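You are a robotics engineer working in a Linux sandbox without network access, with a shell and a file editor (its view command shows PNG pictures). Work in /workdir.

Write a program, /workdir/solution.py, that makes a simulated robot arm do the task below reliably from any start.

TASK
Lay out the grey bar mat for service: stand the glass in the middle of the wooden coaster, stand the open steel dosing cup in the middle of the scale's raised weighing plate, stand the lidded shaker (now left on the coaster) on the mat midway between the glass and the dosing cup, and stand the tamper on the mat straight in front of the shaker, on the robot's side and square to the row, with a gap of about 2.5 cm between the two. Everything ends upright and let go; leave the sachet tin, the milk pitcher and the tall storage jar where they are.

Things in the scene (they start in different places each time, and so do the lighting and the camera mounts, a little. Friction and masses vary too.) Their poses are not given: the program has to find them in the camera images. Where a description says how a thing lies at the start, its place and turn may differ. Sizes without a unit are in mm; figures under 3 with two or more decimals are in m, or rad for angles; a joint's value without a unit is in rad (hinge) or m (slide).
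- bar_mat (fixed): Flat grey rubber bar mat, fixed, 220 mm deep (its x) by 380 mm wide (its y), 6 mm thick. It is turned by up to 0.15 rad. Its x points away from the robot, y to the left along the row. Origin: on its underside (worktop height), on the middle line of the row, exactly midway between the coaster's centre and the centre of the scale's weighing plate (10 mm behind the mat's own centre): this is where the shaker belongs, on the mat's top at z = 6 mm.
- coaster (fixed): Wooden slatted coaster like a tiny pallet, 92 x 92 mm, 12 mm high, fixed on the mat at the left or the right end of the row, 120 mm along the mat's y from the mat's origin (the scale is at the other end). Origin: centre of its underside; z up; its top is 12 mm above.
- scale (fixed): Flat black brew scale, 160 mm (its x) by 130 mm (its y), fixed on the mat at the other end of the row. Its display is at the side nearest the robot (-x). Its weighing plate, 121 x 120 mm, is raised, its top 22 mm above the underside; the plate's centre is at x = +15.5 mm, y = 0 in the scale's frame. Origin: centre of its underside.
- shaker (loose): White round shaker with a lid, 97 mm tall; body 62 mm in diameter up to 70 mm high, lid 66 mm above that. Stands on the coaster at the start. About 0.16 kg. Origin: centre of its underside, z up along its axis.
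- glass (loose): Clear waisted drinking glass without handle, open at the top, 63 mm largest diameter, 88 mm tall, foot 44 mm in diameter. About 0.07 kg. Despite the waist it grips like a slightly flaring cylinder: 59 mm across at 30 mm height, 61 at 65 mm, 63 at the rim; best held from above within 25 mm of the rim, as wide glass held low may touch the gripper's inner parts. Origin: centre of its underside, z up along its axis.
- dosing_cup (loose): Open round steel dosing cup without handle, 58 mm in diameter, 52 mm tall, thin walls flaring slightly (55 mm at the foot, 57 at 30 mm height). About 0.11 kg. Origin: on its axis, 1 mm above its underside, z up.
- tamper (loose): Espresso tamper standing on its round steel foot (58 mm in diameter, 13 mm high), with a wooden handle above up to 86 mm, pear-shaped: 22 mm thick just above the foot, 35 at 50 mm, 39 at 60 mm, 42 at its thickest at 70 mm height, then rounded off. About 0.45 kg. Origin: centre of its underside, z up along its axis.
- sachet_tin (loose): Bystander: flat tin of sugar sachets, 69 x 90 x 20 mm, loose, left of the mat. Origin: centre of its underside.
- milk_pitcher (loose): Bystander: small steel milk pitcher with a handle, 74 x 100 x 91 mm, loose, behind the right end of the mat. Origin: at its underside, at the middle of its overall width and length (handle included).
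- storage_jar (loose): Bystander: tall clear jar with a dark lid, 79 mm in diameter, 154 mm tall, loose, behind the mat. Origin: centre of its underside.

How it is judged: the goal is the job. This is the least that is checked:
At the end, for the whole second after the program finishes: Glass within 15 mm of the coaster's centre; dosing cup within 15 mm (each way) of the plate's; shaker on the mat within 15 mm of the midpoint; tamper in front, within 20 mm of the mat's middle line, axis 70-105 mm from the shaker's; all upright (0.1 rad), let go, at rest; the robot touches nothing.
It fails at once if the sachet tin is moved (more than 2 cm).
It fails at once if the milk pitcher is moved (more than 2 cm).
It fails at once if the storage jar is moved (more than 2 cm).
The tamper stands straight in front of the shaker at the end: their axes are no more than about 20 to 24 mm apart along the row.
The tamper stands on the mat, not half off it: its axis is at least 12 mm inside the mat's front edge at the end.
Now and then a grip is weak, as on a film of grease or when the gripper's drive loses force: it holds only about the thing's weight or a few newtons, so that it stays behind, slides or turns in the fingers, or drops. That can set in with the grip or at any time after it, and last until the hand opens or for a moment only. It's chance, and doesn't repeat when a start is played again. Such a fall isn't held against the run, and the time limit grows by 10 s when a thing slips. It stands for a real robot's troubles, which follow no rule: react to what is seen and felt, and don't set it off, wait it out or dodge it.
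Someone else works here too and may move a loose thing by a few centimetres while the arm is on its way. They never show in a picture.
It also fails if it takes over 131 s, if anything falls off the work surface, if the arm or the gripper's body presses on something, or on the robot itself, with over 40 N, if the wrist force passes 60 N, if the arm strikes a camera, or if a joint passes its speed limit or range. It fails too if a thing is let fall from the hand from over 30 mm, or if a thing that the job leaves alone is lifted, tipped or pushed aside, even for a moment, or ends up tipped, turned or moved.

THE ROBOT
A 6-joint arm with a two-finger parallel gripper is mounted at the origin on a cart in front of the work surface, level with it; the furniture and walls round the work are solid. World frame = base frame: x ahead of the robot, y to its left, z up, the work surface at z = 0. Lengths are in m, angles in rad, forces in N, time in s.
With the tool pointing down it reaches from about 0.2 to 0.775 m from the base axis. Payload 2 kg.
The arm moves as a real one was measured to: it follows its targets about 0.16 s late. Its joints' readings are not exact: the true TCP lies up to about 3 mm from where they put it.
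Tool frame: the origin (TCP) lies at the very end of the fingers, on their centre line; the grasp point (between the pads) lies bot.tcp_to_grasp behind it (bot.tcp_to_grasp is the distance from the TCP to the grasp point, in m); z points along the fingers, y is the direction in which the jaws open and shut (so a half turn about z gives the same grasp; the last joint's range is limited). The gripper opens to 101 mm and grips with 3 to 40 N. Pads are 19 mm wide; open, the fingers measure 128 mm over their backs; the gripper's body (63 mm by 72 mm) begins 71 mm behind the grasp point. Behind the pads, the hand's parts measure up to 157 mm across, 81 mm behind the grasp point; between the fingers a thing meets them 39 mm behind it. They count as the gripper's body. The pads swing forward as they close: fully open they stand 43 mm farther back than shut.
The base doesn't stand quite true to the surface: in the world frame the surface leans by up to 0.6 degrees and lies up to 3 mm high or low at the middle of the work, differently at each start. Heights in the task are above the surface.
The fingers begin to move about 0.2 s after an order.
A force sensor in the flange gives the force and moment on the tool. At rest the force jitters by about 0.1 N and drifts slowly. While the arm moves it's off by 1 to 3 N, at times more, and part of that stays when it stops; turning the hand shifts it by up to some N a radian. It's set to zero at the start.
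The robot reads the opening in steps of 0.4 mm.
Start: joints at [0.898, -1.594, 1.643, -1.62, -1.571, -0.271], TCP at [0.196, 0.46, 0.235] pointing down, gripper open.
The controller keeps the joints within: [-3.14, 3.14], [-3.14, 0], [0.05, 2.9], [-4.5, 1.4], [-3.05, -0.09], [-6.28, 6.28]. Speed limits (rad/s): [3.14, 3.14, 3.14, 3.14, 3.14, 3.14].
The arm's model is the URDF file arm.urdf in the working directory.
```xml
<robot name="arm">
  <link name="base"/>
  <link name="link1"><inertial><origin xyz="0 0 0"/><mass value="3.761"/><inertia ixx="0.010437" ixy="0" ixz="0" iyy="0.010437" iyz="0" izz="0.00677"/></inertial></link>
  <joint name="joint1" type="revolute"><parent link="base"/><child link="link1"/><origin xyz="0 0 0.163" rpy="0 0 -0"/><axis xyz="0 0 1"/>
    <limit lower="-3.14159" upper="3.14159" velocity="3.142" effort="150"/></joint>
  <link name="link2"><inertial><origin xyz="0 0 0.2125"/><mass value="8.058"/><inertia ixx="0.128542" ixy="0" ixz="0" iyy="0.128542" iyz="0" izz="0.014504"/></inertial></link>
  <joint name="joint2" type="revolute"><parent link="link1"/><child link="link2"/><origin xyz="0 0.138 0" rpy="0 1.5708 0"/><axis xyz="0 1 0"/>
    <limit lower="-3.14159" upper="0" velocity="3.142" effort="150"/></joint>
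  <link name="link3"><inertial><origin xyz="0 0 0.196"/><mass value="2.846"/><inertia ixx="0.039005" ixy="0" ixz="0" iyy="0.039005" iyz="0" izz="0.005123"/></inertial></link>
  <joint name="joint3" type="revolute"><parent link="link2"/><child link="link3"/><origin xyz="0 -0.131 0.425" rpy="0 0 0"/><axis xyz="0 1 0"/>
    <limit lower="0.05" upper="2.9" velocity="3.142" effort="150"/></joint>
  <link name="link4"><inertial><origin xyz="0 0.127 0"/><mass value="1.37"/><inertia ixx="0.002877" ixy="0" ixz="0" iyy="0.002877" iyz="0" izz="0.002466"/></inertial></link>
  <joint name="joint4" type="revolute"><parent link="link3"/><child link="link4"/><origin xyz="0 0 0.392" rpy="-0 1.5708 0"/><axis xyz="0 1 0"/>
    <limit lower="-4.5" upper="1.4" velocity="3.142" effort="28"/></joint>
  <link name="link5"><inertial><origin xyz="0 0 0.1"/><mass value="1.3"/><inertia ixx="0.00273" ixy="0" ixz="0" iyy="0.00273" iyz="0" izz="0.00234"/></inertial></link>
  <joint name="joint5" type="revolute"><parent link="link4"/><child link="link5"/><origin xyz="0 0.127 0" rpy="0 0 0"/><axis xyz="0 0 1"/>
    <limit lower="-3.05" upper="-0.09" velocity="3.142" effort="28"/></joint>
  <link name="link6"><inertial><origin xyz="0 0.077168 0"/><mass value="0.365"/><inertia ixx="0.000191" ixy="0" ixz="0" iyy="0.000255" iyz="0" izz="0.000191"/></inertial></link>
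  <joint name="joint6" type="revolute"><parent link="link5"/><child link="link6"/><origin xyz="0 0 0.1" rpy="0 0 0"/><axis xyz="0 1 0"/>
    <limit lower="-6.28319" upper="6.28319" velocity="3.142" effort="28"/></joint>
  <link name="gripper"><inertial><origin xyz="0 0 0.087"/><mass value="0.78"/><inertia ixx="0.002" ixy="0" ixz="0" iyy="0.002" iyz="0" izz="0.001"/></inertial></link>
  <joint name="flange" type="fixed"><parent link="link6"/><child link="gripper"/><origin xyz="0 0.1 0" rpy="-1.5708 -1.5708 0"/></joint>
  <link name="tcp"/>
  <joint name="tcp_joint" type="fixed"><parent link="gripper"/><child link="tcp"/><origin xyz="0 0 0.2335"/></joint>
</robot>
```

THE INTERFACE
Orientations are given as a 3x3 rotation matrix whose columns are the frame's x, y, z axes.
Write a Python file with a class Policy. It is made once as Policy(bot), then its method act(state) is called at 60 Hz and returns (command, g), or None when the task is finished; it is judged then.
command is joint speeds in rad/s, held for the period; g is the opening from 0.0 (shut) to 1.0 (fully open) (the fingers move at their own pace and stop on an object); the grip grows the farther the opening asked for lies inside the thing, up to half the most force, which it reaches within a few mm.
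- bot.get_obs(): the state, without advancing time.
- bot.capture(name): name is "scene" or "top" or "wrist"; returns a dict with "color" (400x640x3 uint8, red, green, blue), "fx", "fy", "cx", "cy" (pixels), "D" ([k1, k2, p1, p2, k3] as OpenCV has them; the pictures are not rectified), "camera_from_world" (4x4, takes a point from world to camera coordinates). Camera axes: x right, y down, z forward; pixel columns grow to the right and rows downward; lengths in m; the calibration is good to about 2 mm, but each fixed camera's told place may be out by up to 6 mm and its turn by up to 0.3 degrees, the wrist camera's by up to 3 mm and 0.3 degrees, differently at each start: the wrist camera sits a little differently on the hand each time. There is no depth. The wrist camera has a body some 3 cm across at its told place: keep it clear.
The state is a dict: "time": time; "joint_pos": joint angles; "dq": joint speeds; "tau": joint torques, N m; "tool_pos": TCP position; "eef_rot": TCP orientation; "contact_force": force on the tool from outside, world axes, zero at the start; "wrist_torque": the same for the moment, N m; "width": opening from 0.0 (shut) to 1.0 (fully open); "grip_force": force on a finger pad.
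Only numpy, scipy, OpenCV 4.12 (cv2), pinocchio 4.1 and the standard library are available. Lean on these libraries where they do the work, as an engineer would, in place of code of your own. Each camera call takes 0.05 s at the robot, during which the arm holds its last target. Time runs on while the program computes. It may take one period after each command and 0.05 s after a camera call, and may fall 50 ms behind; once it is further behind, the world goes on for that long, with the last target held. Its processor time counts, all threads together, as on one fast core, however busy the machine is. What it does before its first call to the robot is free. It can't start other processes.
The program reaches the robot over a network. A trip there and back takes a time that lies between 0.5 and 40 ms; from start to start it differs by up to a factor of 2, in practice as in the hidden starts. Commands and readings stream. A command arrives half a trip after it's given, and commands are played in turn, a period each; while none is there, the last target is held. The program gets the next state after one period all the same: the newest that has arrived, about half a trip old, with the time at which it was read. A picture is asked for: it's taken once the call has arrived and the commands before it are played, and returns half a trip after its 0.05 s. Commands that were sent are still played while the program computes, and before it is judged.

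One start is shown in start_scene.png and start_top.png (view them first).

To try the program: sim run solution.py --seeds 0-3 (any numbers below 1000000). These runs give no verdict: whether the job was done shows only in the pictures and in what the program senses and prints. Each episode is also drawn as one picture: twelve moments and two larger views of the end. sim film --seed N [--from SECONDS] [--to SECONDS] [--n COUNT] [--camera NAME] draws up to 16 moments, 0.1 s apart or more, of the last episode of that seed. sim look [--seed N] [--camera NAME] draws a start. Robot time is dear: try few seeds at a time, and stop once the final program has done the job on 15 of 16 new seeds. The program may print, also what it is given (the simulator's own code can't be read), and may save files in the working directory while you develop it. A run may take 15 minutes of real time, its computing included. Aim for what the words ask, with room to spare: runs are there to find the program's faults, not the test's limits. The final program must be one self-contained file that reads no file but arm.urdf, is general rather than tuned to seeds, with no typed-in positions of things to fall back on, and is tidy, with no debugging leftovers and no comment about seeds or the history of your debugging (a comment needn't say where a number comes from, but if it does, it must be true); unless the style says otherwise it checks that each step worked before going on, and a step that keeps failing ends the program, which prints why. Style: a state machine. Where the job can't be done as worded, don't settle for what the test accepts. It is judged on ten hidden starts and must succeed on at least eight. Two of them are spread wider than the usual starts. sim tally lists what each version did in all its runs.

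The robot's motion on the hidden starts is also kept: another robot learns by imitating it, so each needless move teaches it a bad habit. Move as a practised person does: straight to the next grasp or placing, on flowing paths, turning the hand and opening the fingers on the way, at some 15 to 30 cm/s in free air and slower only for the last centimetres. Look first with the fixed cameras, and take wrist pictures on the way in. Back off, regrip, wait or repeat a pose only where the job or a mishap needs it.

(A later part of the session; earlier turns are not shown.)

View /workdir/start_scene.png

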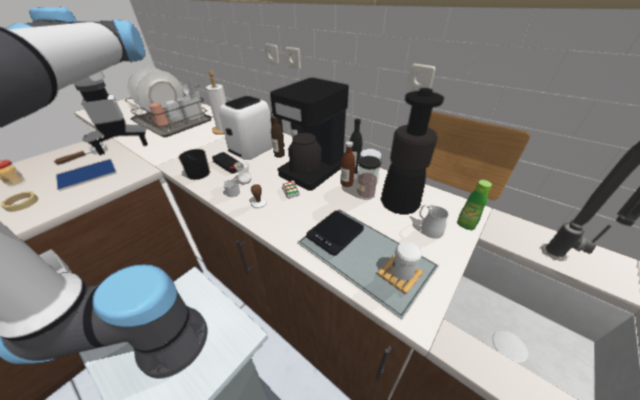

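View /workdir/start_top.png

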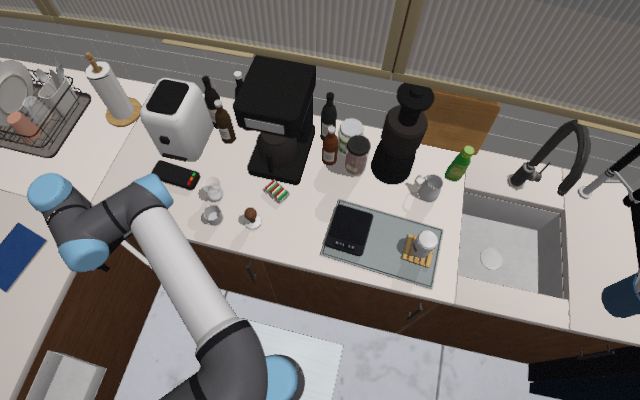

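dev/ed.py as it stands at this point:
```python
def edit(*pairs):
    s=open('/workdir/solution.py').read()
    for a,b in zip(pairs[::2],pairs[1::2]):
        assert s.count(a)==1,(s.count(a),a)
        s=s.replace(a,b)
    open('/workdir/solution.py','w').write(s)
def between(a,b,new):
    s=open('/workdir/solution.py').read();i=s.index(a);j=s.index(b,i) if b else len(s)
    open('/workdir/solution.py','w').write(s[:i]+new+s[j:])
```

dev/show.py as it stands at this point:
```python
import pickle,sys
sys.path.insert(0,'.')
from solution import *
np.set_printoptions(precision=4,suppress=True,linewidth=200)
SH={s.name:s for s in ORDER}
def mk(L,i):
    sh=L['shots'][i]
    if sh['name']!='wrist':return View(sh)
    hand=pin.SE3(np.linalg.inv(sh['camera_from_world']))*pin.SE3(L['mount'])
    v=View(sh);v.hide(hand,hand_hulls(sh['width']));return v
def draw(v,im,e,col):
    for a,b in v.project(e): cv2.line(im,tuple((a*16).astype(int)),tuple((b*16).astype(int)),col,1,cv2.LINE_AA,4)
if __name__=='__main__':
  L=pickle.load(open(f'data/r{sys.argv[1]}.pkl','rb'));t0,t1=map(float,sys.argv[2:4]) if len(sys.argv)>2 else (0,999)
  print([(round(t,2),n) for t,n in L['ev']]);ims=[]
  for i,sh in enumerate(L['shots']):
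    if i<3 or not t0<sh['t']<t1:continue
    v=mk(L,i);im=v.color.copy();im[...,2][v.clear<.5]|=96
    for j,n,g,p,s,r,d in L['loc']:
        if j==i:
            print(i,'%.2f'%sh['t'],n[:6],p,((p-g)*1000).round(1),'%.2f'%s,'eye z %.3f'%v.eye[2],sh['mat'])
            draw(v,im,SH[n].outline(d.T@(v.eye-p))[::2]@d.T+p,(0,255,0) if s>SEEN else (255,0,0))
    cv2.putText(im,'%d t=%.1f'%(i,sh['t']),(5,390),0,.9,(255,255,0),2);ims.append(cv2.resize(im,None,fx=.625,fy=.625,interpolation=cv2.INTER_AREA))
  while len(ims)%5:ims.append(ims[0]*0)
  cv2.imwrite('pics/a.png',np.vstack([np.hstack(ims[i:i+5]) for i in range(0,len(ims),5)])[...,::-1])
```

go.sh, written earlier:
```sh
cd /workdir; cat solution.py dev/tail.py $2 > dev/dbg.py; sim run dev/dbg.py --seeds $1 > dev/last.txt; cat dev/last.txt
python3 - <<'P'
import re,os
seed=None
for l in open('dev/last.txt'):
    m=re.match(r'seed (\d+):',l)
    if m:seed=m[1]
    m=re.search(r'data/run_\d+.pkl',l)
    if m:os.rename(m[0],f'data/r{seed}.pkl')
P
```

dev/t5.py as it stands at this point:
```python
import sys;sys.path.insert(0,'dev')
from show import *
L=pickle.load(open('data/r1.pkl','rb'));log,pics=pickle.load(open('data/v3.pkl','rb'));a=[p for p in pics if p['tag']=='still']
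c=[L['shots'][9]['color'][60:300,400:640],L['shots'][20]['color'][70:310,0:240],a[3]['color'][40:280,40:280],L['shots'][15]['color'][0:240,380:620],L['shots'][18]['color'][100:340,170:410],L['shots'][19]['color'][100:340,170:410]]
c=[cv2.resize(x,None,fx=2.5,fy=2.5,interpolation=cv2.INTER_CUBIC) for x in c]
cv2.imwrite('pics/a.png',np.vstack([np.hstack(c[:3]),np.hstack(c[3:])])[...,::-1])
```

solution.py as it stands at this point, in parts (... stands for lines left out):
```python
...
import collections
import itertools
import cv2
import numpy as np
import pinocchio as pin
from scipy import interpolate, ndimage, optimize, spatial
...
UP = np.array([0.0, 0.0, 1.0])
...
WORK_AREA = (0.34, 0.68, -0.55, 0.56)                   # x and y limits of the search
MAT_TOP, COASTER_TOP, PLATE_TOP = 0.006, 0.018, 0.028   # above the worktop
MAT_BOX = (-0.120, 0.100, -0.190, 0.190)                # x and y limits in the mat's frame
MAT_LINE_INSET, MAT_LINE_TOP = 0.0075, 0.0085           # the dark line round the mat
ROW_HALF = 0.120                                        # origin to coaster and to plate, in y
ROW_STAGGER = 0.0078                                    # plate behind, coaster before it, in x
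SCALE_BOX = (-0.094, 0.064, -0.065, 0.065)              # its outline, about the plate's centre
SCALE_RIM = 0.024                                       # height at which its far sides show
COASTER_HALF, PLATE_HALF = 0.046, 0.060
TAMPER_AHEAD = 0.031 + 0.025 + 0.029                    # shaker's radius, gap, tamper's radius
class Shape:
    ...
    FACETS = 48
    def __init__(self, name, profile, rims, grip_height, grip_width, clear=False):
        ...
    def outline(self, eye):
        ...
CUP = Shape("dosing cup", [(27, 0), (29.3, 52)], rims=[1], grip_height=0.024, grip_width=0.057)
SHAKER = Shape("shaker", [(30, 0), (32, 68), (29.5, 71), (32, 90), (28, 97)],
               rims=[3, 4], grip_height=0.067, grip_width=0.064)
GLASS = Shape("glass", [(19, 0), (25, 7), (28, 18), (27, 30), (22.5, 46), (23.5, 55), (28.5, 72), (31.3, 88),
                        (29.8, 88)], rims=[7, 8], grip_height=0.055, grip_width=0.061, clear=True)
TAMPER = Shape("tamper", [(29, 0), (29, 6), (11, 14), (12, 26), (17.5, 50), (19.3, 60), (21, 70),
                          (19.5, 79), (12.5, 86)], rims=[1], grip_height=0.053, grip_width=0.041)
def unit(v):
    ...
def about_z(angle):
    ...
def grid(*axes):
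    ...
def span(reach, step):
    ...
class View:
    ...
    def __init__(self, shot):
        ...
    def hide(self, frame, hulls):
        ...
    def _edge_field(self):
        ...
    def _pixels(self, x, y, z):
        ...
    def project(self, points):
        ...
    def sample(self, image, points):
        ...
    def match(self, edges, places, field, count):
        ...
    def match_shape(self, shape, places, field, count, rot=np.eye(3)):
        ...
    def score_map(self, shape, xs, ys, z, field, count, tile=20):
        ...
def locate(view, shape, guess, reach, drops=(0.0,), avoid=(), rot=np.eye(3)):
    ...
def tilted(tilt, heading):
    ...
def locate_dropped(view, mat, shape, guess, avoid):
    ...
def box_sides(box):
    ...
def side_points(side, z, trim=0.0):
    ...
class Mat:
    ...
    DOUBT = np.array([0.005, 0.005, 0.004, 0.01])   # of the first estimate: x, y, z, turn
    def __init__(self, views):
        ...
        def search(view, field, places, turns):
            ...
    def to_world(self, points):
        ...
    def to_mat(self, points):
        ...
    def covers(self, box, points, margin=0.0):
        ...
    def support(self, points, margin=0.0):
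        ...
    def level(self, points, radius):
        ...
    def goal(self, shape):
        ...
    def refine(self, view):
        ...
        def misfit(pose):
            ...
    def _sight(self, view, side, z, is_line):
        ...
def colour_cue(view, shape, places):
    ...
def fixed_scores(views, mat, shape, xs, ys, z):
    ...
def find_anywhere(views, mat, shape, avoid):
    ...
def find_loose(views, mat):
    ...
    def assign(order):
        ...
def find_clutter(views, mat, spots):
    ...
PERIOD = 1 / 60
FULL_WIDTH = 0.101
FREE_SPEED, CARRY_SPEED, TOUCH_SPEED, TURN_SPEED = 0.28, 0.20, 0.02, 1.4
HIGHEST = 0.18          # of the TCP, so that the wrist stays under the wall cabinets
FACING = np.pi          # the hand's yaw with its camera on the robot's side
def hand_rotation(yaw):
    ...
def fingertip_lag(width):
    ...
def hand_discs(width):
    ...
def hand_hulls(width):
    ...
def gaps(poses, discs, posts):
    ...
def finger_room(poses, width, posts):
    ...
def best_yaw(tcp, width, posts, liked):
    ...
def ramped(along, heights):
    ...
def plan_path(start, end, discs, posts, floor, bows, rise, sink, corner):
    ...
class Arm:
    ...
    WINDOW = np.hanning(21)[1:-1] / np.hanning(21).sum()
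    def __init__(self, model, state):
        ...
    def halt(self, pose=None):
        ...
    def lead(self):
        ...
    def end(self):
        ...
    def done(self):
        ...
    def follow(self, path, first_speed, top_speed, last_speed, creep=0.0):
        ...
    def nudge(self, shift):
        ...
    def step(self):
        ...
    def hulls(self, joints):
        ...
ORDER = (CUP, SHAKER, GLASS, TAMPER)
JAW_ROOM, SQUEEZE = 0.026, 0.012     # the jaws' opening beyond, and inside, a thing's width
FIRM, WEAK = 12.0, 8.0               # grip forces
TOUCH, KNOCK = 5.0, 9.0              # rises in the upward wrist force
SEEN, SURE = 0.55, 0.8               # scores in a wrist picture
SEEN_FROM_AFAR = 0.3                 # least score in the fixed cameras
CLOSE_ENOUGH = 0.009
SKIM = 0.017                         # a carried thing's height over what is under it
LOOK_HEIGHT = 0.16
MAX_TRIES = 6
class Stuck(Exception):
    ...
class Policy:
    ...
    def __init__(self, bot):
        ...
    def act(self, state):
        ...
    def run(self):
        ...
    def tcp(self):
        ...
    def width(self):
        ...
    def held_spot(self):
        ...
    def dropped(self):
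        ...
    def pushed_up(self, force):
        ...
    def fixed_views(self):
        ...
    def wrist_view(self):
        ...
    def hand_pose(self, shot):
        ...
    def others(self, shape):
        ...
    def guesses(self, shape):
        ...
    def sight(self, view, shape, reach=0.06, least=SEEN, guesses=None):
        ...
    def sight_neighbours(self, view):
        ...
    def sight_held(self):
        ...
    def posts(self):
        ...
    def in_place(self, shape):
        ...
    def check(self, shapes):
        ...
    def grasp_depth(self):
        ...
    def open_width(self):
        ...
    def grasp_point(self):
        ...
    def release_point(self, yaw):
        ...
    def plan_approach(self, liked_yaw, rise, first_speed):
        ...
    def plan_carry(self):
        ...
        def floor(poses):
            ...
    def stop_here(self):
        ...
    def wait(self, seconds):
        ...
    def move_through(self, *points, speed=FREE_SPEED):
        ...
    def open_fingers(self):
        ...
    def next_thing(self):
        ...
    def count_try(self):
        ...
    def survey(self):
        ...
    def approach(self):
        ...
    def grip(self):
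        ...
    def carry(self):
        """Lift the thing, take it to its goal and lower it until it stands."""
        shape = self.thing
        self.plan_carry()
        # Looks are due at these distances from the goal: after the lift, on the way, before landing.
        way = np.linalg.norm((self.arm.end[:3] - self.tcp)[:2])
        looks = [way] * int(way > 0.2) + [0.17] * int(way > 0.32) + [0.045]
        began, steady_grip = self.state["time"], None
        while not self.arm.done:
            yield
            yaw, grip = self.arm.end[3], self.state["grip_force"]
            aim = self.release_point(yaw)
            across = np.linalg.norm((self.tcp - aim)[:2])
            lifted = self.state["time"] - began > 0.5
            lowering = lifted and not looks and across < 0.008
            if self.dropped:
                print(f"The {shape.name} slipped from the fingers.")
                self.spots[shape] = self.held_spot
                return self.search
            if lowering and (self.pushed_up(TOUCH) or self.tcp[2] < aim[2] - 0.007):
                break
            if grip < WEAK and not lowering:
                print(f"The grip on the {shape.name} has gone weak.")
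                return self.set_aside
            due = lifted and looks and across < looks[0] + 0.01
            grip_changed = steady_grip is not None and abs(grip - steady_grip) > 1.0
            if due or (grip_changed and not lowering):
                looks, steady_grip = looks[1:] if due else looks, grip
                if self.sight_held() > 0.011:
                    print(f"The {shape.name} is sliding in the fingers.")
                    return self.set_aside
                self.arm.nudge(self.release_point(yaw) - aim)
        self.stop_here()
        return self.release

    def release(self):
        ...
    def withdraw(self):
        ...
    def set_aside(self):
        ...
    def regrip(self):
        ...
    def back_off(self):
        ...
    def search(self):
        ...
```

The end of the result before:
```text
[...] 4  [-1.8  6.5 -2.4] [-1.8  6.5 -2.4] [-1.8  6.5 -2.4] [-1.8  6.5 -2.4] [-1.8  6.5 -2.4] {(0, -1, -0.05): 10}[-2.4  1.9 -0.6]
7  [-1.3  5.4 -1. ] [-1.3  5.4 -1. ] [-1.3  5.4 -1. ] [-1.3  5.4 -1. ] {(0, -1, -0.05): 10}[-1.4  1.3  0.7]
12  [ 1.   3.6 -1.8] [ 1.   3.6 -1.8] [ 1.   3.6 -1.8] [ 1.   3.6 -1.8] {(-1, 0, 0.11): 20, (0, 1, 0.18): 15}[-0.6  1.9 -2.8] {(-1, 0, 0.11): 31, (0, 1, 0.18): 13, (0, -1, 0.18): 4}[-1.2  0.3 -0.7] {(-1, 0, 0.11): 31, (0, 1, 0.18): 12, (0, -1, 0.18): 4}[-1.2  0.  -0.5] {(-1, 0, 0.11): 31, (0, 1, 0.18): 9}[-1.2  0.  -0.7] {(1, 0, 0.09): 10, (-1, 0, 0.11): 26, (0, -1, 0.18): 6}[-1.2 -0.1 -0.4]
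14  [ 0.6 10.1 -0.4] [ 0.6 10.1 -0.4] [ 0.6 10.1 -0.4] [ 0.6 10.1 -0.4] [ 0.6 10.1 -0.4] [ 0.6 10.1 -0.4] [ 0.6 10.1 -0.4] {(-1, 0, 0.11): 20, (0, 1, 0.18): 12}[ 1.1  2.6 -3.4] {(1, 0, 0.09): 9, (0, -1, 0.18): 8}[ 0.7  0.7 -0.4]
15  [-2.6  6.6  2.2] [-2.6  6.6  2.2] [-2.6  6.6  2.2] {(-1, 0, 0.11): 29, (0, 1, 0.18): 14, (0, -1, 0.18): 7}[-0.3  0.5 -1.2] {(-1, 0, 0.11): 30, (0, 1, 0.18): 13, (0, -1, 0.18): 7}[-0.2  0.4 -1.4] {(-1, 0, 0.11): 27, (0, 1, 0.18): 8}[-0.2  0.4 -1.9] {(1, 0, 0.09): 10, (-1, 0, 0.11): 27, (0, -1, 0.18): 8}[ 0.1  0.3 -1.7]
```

```bash
cd /workdir/dev && python3 - <<'E'
from ed import *
edit('''        began, steady_grip = self.state["time"], None
''','''        began = looked = self.state["time"]
        steady_grip = None
''',
'''            if due or (grip_changed and not lowering):
                looks, steady_grip = looks[1:] if due else looks, grip
''','''            if due or (grip_changed and not lowering and self.state["time"] - looked > 0.25):
                looks, steady_grip, looked = looks[1:] if due else looks, grip, self.state["time"]
''')
E
cd ..; awk 'length>112' solution.py; python3 -m pyflakes solution.py 2>&1 | head; sim run solution.py --seeds 301
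```

```text
seed 301: ran (30.74 s, 0.23 s of it while the program computed)
  peaks (forces smoothed over 0.04 s; joint_speed as a share of its limit): {'wrist_N': 20.18, 'joint_speed': 0.57}; upsets: ['glass was moved 23 mm at 1.7 s']
  printed:
    The mat is laid out.
seed 301 drawn, picture: /workdir/pics/film_100_301.png
1 run
```

View /workdir/pics/film_100_301.png

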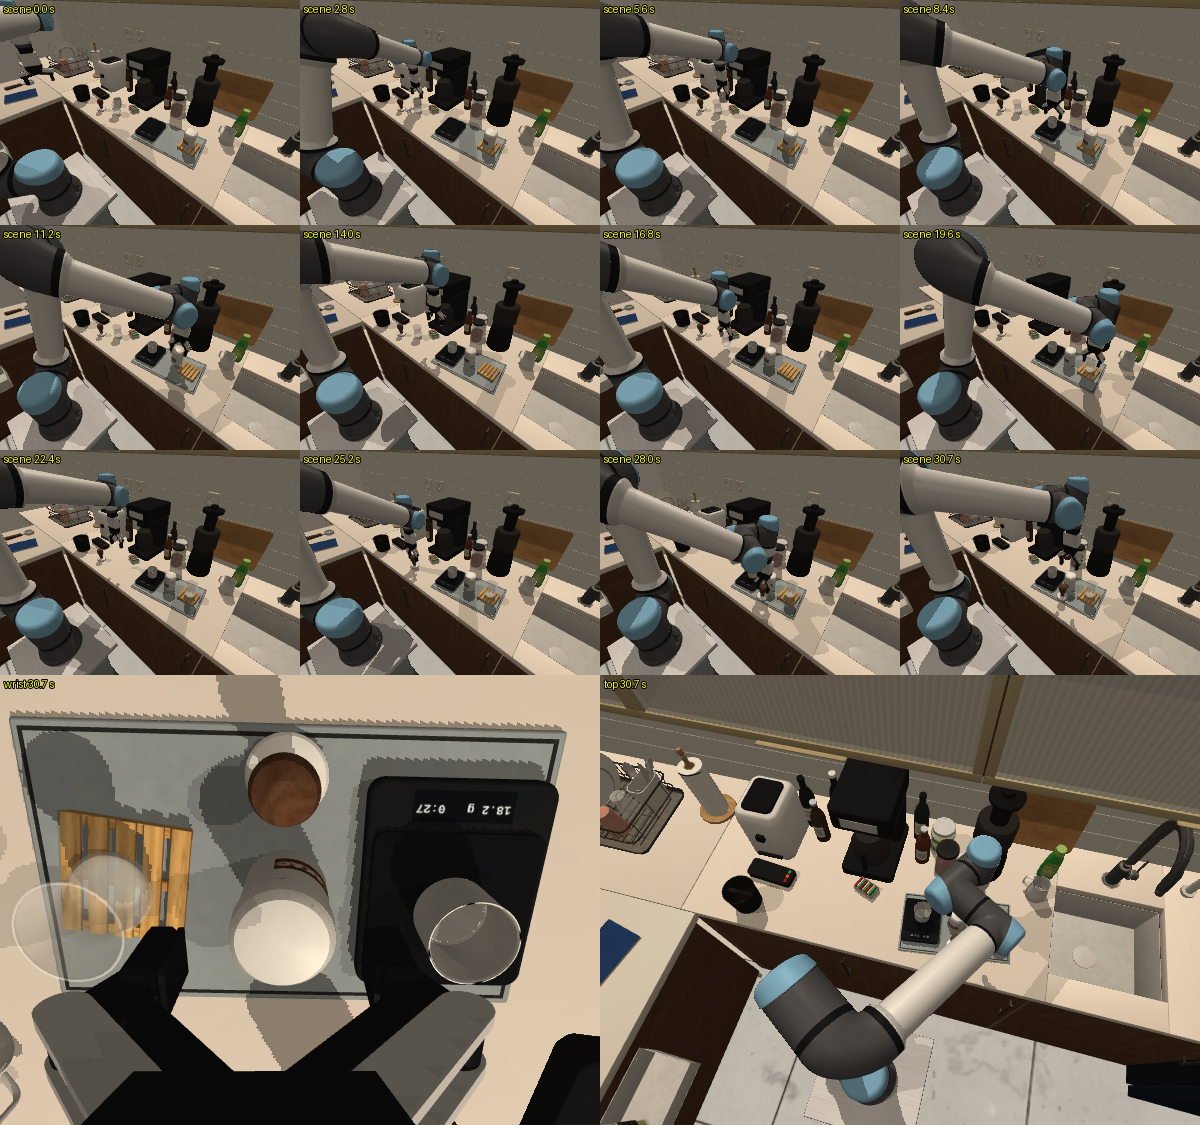

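```bash
cd /workdir; sim run solution.py --seeds 400-407
```

```text
seed 400: ran (26.26 s, 0.31 s of it while the program computed)
  peaks (forces smoothed over 0.04 s; joint_speed as a share of its limit): {'wrist_N': 23.87, 'joint_speed': 0.5}
  printed:
    The mat is laid out.
seed 401: ran (31.53 s, 0.33 s of it while the program computed)
  peaks (forces smoothed over 0.04 s; joint_speed as a share of its limit): {'wrist_N': 17.74, 'joint_speed': 0.53}; upsets: ['glass was moved 19 mm at 14.8 s']
  printed:
    The mat is laid out.
seed 402: ran (27.75 s, 0.27 s of it while the program computed)
  peaks (forces smoothed over 0.04 s; joint_speed as a share of its limit): {'wrist_N': 23.4, 'joint_speed': 0.54}; upsets: ['glass was moved 20 mm at 1.6 s']
  printed:
    The mat is laid out.
seed 403: ran (31.18 s, 0.33 s of it while the program computed)
  peaks (forces smoothed over 0.04 s; joint_speed as a share of its limit): {'wrist_N': 24.57, 'joint_speed': 0.57}; upsets: ['glass was moved 28 mm at 2.0 s']
  printed:
    The glass is sliding in the fingers.
    The mat is laid out.
seed 404: ran (25.94 s, 0.29 s of it while the program computed)
  peaks (forces smoothed over 0.04 s; joint_speed as a share of its limit): {'wrist_N': 21.03, 'joint_speed': 0.56}; upsets: ['glass was moved 27 mm at 4.0 s']
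  printed:
    The mat is laid out.
seed 405: ran (30.98 s, 0.36 s of it while the program computed)
  peaks (forces smoothed over 0.04 s; joint_speed as a share of its limit): {'wrist_N': 17.43, 'joint_speed': 0.45}
  printed:
    The grip on the shaker has gone weak.
    The mat is laid out.
seed 406: ran (28.32 s, 0.4 s of it while the program computed)
  peaks (forces smoothed over 0.04 s; joint_speed as a share of its limit): {'wrist_N': 20.06, 'joint_speed': 0.35}
  printed:
    The mat is laid out.
seed 407: ran (39.43 s, 0.33 s of it while the program computed)
  peaks (forces smoothed over 0.04 s; joint_speed as a share of its limit): {'wrist_N': 21.02, 'joint_speed': 0.51}
  printed:
    The grip on the glass has gone weak.
    The glass is sliding in the fingers.
    The glass is sliding in the fingers.
    The glass is sliding in the fingers.
    The mat is laid out.
seed 400 drawn, picture: /workdir/pics/film_108_400.png
seed 401 drawn, picture: /workdir/pics/film_108_401.png
seed 402 drawn, picture: /workdir/pics/film_108_402.png
seed 403 drawn, picture: /workdir/pics/film_108_403.png
seed 404 drawn, picture: /workdir/pics/film_108_404.png
seed 405 drawn, picture: /workdir/pics/film_108_405.png
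seed 406 drawn, picture: /workdir/pics/film_108_406.png
seed 407 drawn, picture: /workdir/pics/film_108_407.png
8 run
```

```bash
cd /workdir; cat > dev/ends.py <<'E'
import cv2,numpy as np,glob,sys
ims=[]
for s in range(int(sys.argv[1]),int(sys.argv[2])+1):
    im=cv2.imread(sorted(glob.glob(f'pics/film_*_{s}.png'))[-1])[675:].copy();cv2.putText(im,str(s),(5,440),0,1,(0,255,255),2);ims.append(cv2.resize(im,None,fx=.8,fy=.8,interpolation=cv2.INTER_AREA))
cv2.imwrite('pics/a.png',np.vstack([np.hstack(ims[i:i+2]) for i in range(0,len(ims),2)]))
E
python3 dev/ends.py 400 407; sim film --seed 407 --from 14 --to 30 --n 16 --camera wrist
```

View /workdir/pics/a.png

```text
picture: /workdir/pics/part_2_407.png
```

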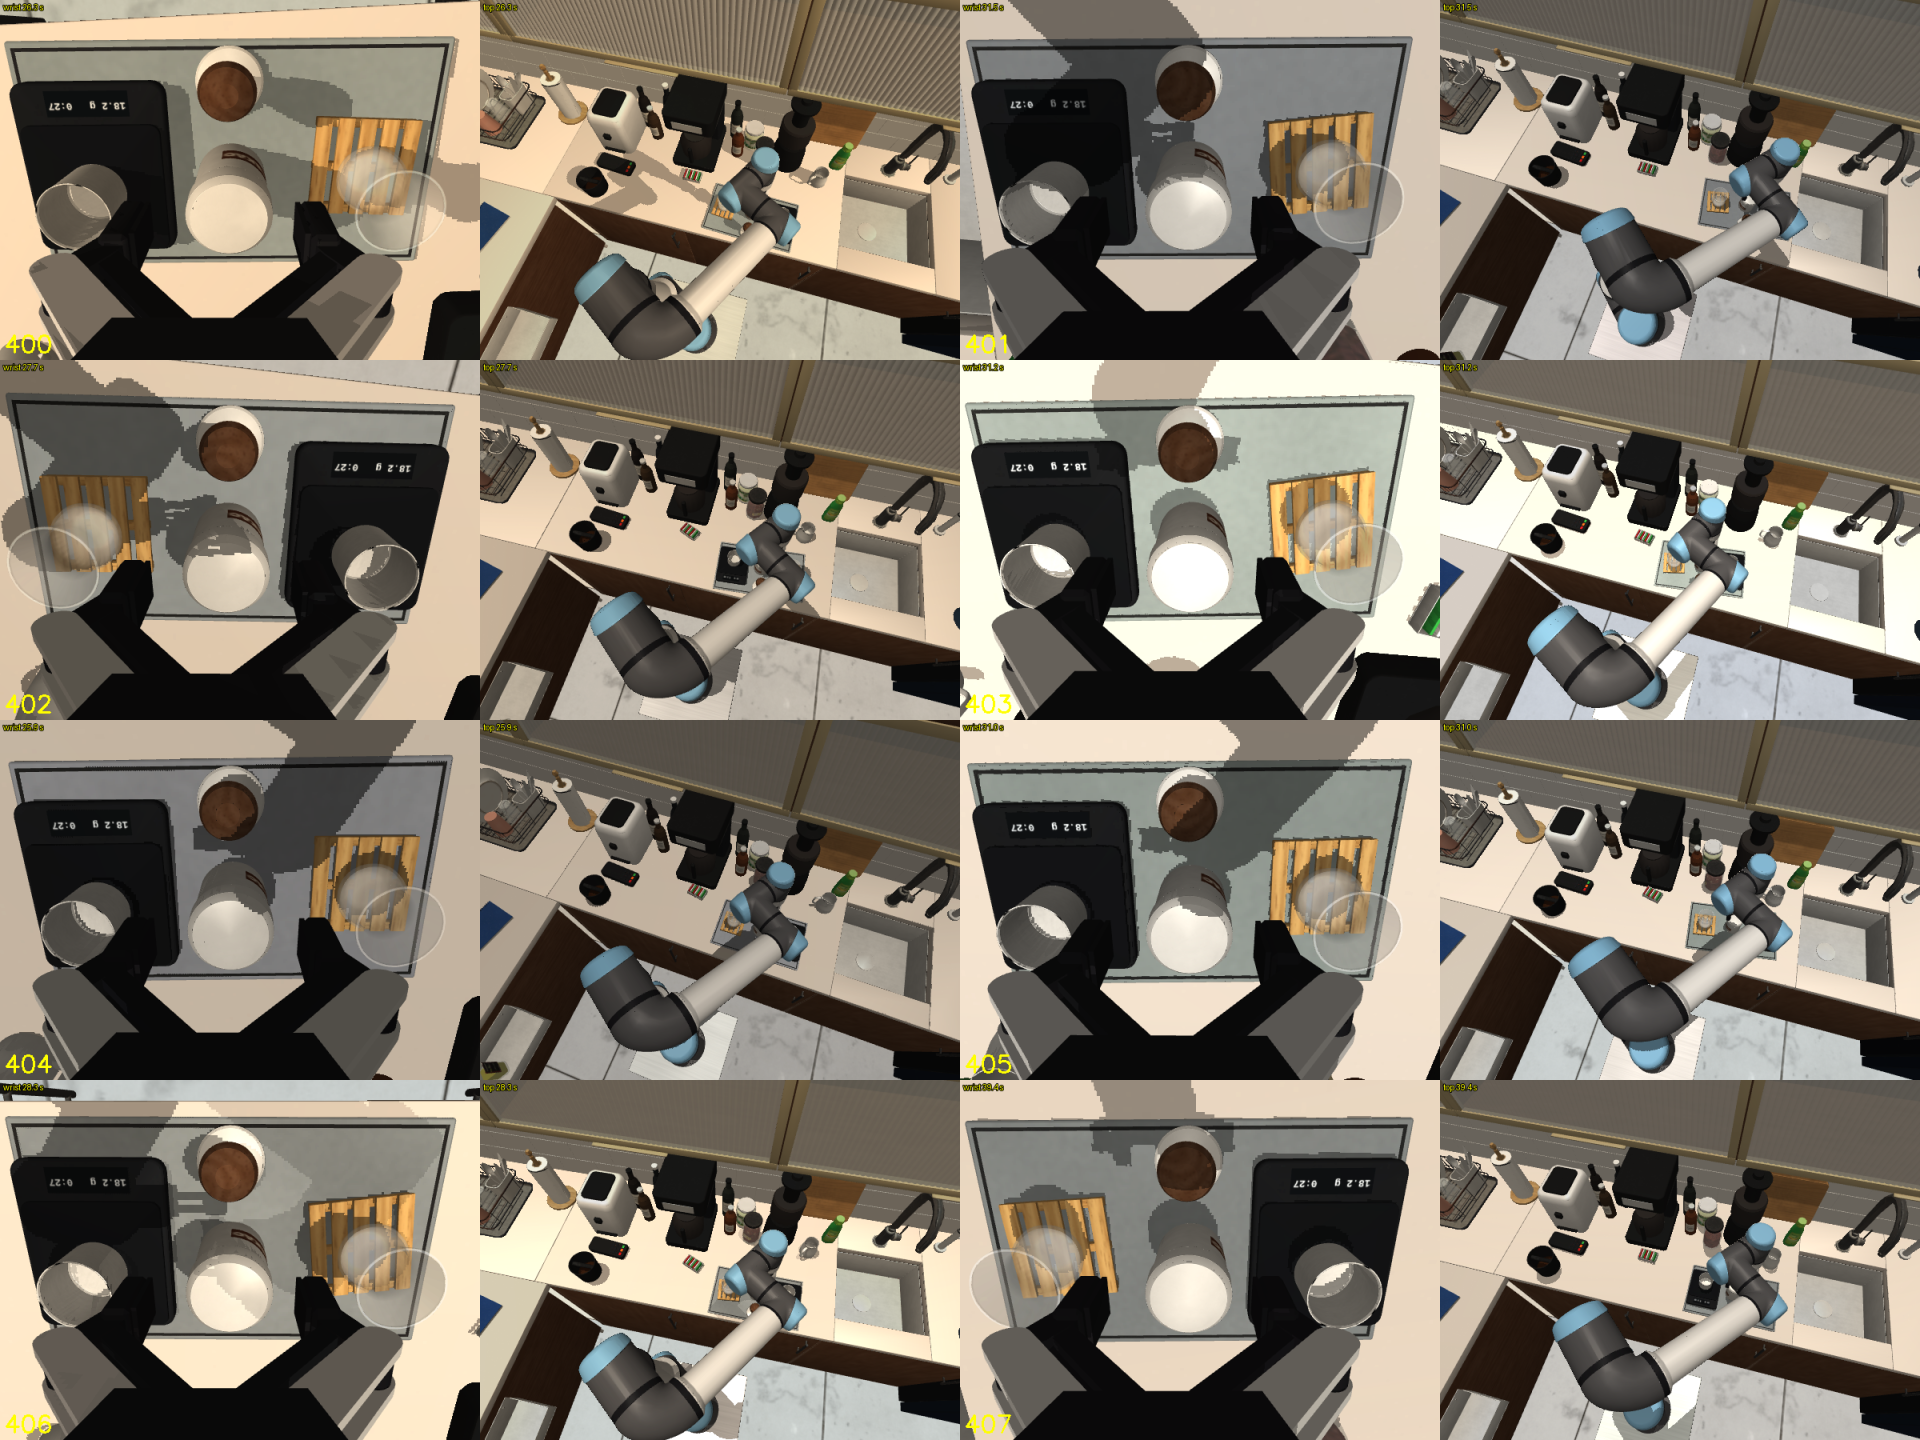

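View /workdir/pics/part_2_407.png

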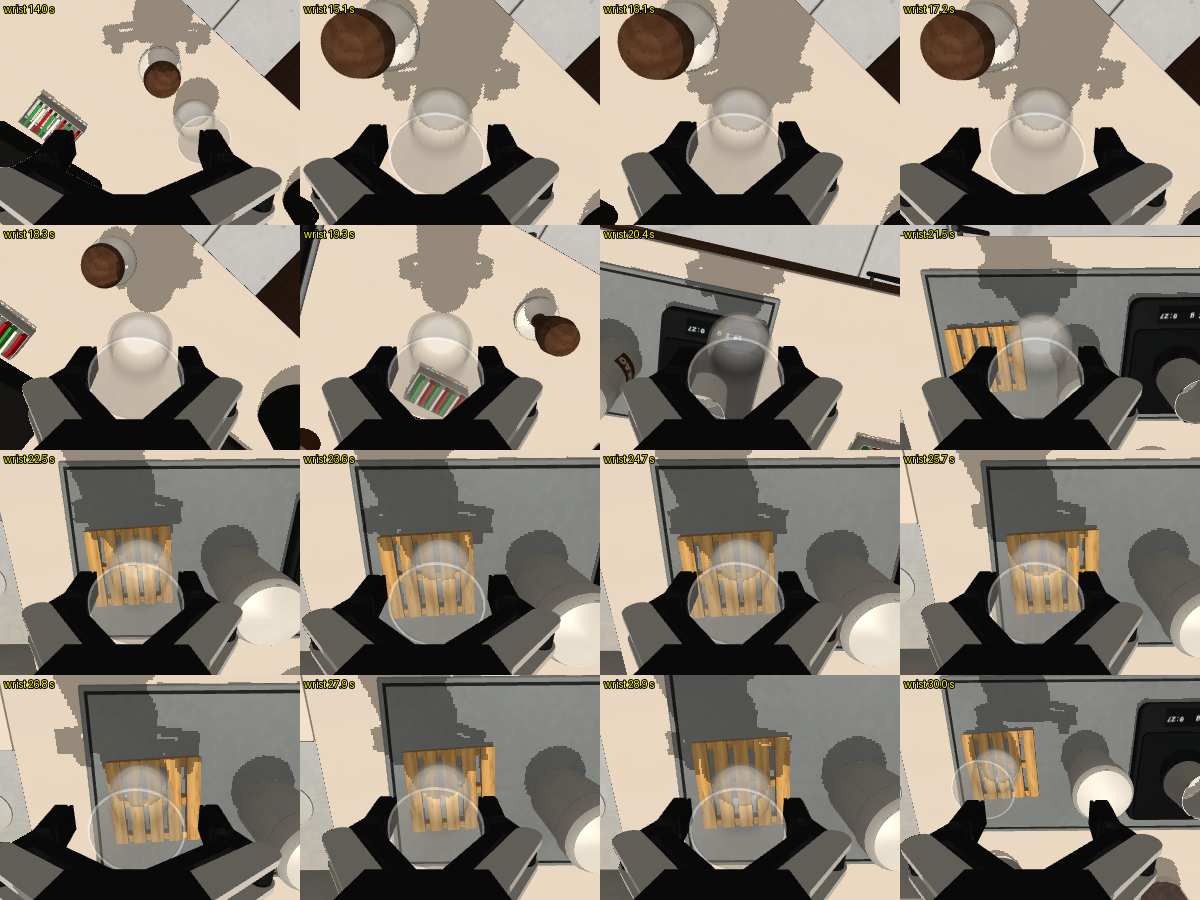

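```bash
cd /workdir; bash dev/go.sh 407; python3 dev/show.py 407 13 30
```

View /workdir/pics/a.png

```text
seed 407: ran (34.68 s, 0.25 s of it while the program computed)
  peaks (forces smoothed over 0.04 s; joint_speed as a share of its limit): {'wrist_N': 20.88, 'joint_speed': 0.51}
  printed:
    The glass is sliding in the fingers.
      t=19.58 set_aside
      t=21.39 regrip
    finished
    mat [ 0.5013 -0.2195 -0.0004  0.0081] d [-0.003  -0.0028 -0.0004 -0.0019]
    err mm {'tam': [-0.5, -0.3, -1.0], 'dos': [2.2, 2.4, 2.0], 'gla': [1.9, 1.2, 0.0], 'sha': [0.4, 0.4, 0.0]}
    data/run_4667438486.pkl
seed 407 drawn, picture: /workdir/pics/film_109_407.png
1 run
[(0.0, 'survey'), (0.0, 'approach'), (2.58, 'grip'), (3.13, 'carry'), (6.84, 'release'), (7.09, 'approach'), (9.05, 'grip'), (9.6, 'carry'), (11.28, 'release'), (11.53, 'approach'), (14.58, 'grip'), (15.13, 'carry'), (19.58, 'set_aside'), (21.39, 'regrip'), (22.23, 'grip'), (22.78, 'carry'), (24.07, 'release'), (24.32, 'approach'), (27.48, 'grip'), (28.03, 'carry'), (31.76, 'release'), (32.02, 'withdraw')]
13 13.85 glass [ 0.4551  0.3285 -0.0012] [ 0.3 -3.9  0. ] 0.65 eye z 0.327 [ 0.5021 -0.2196 -0.0012  0.0088]
13 13.85 tamper [ 0.4328  0.2478 -0.0012] [4.8 0.6 0. ] 1.06 eye z 0.327 [ 0.5021 -0.2196 -0.0012  0.0088]
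14 14.32 glass [ 0.4556  0.329  -0.0012] [0.5 0.5 0. ] 0.83 eye z 0.290 [ 0.5021 -0.2196 -0.0012  0.0088]
14 14.32 tamper [ 0.4337  0.2489 -0.0042] [ 0.9  1.1 -3. ] 1.15 eye z 0.290 [ 0.5021 -0.2196 -0.0012  0.0088]
15 15.65 glass [0.4566 0.3279 0.0232] [ 1.1 -0.3 -1. ] 0.60 eye z 0.243 [ 0.5021 -0.2196 -0.0012  0.0088]
16 17.28 glass [0.4689 0.0925 0.0709] [0.2 0.  0. ] 0.61 eye z 0.291 [ 0.5021 -0.2196 -0.0012  0.0088]
17 17.55 glass [0.4557 0.0534 0.0658] [ 0.5  0.2 -1. ] 0.61 eye z 0.287 [ 0.5021 -0.2196 -0.0012  0.0088]
18 18.88 glass [ 0.4042 -0.1887  0.0647] [ 0.1  0.  -2. ] 0.66 eye z 0.287 [ 0.5021 -0.2196 -0.0011  0.0081]
19 19.58 glass [ 0.4679 -0.2991  0.0469] [  6.3   0.1 -17. ] 0.57 eye z 0.287 [ 0.5018 -0.2196 -0.0008  0.0079]
20 21.79 glass [ 0.4789 -0.3306  0.0196] [-6.4  0.1  2. ] 0.77 eye z 0.233 [ 0.5014 -0.2194 -0.0004  0.0082]
21 23.30 glass [ 0.4761 -0.3436  0.0322] [ 0.  -0.6  0. ] 0.64 eye z 0.251 [ 0.5014 -0.2194 -0.0004  0.0082]
22 24.88 glass [ 0.495  -0.3387  0.0196] [0.5 0.8 2. ] 0.93 eye z 0.277 [ 0.5014 -0.2194 -0.0004  0.008 ]
23 26.77 tamper [ 0.4321  0.2515 -0.0054] [-1.6  2.6 -5. ] 1.04 eye z 0.328 [ 0.5013 -0.2194 -0.0004  0.0083]
24 27.23 tamper [ 0.4324  0.2506 -0.0043] [ 0.3 -0.9 -4. ] 1.10 eye z 0.291 [ 0.5014 -0.2194 -0.0003  0.0079]
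25 28.55 tamper [0.4331 0.237  0.0117] [ 0.9 -1.2  0. ] 0.96 eye z 0.235 [ 0.5014 -0.2194 -0.0003  0.0079]
```

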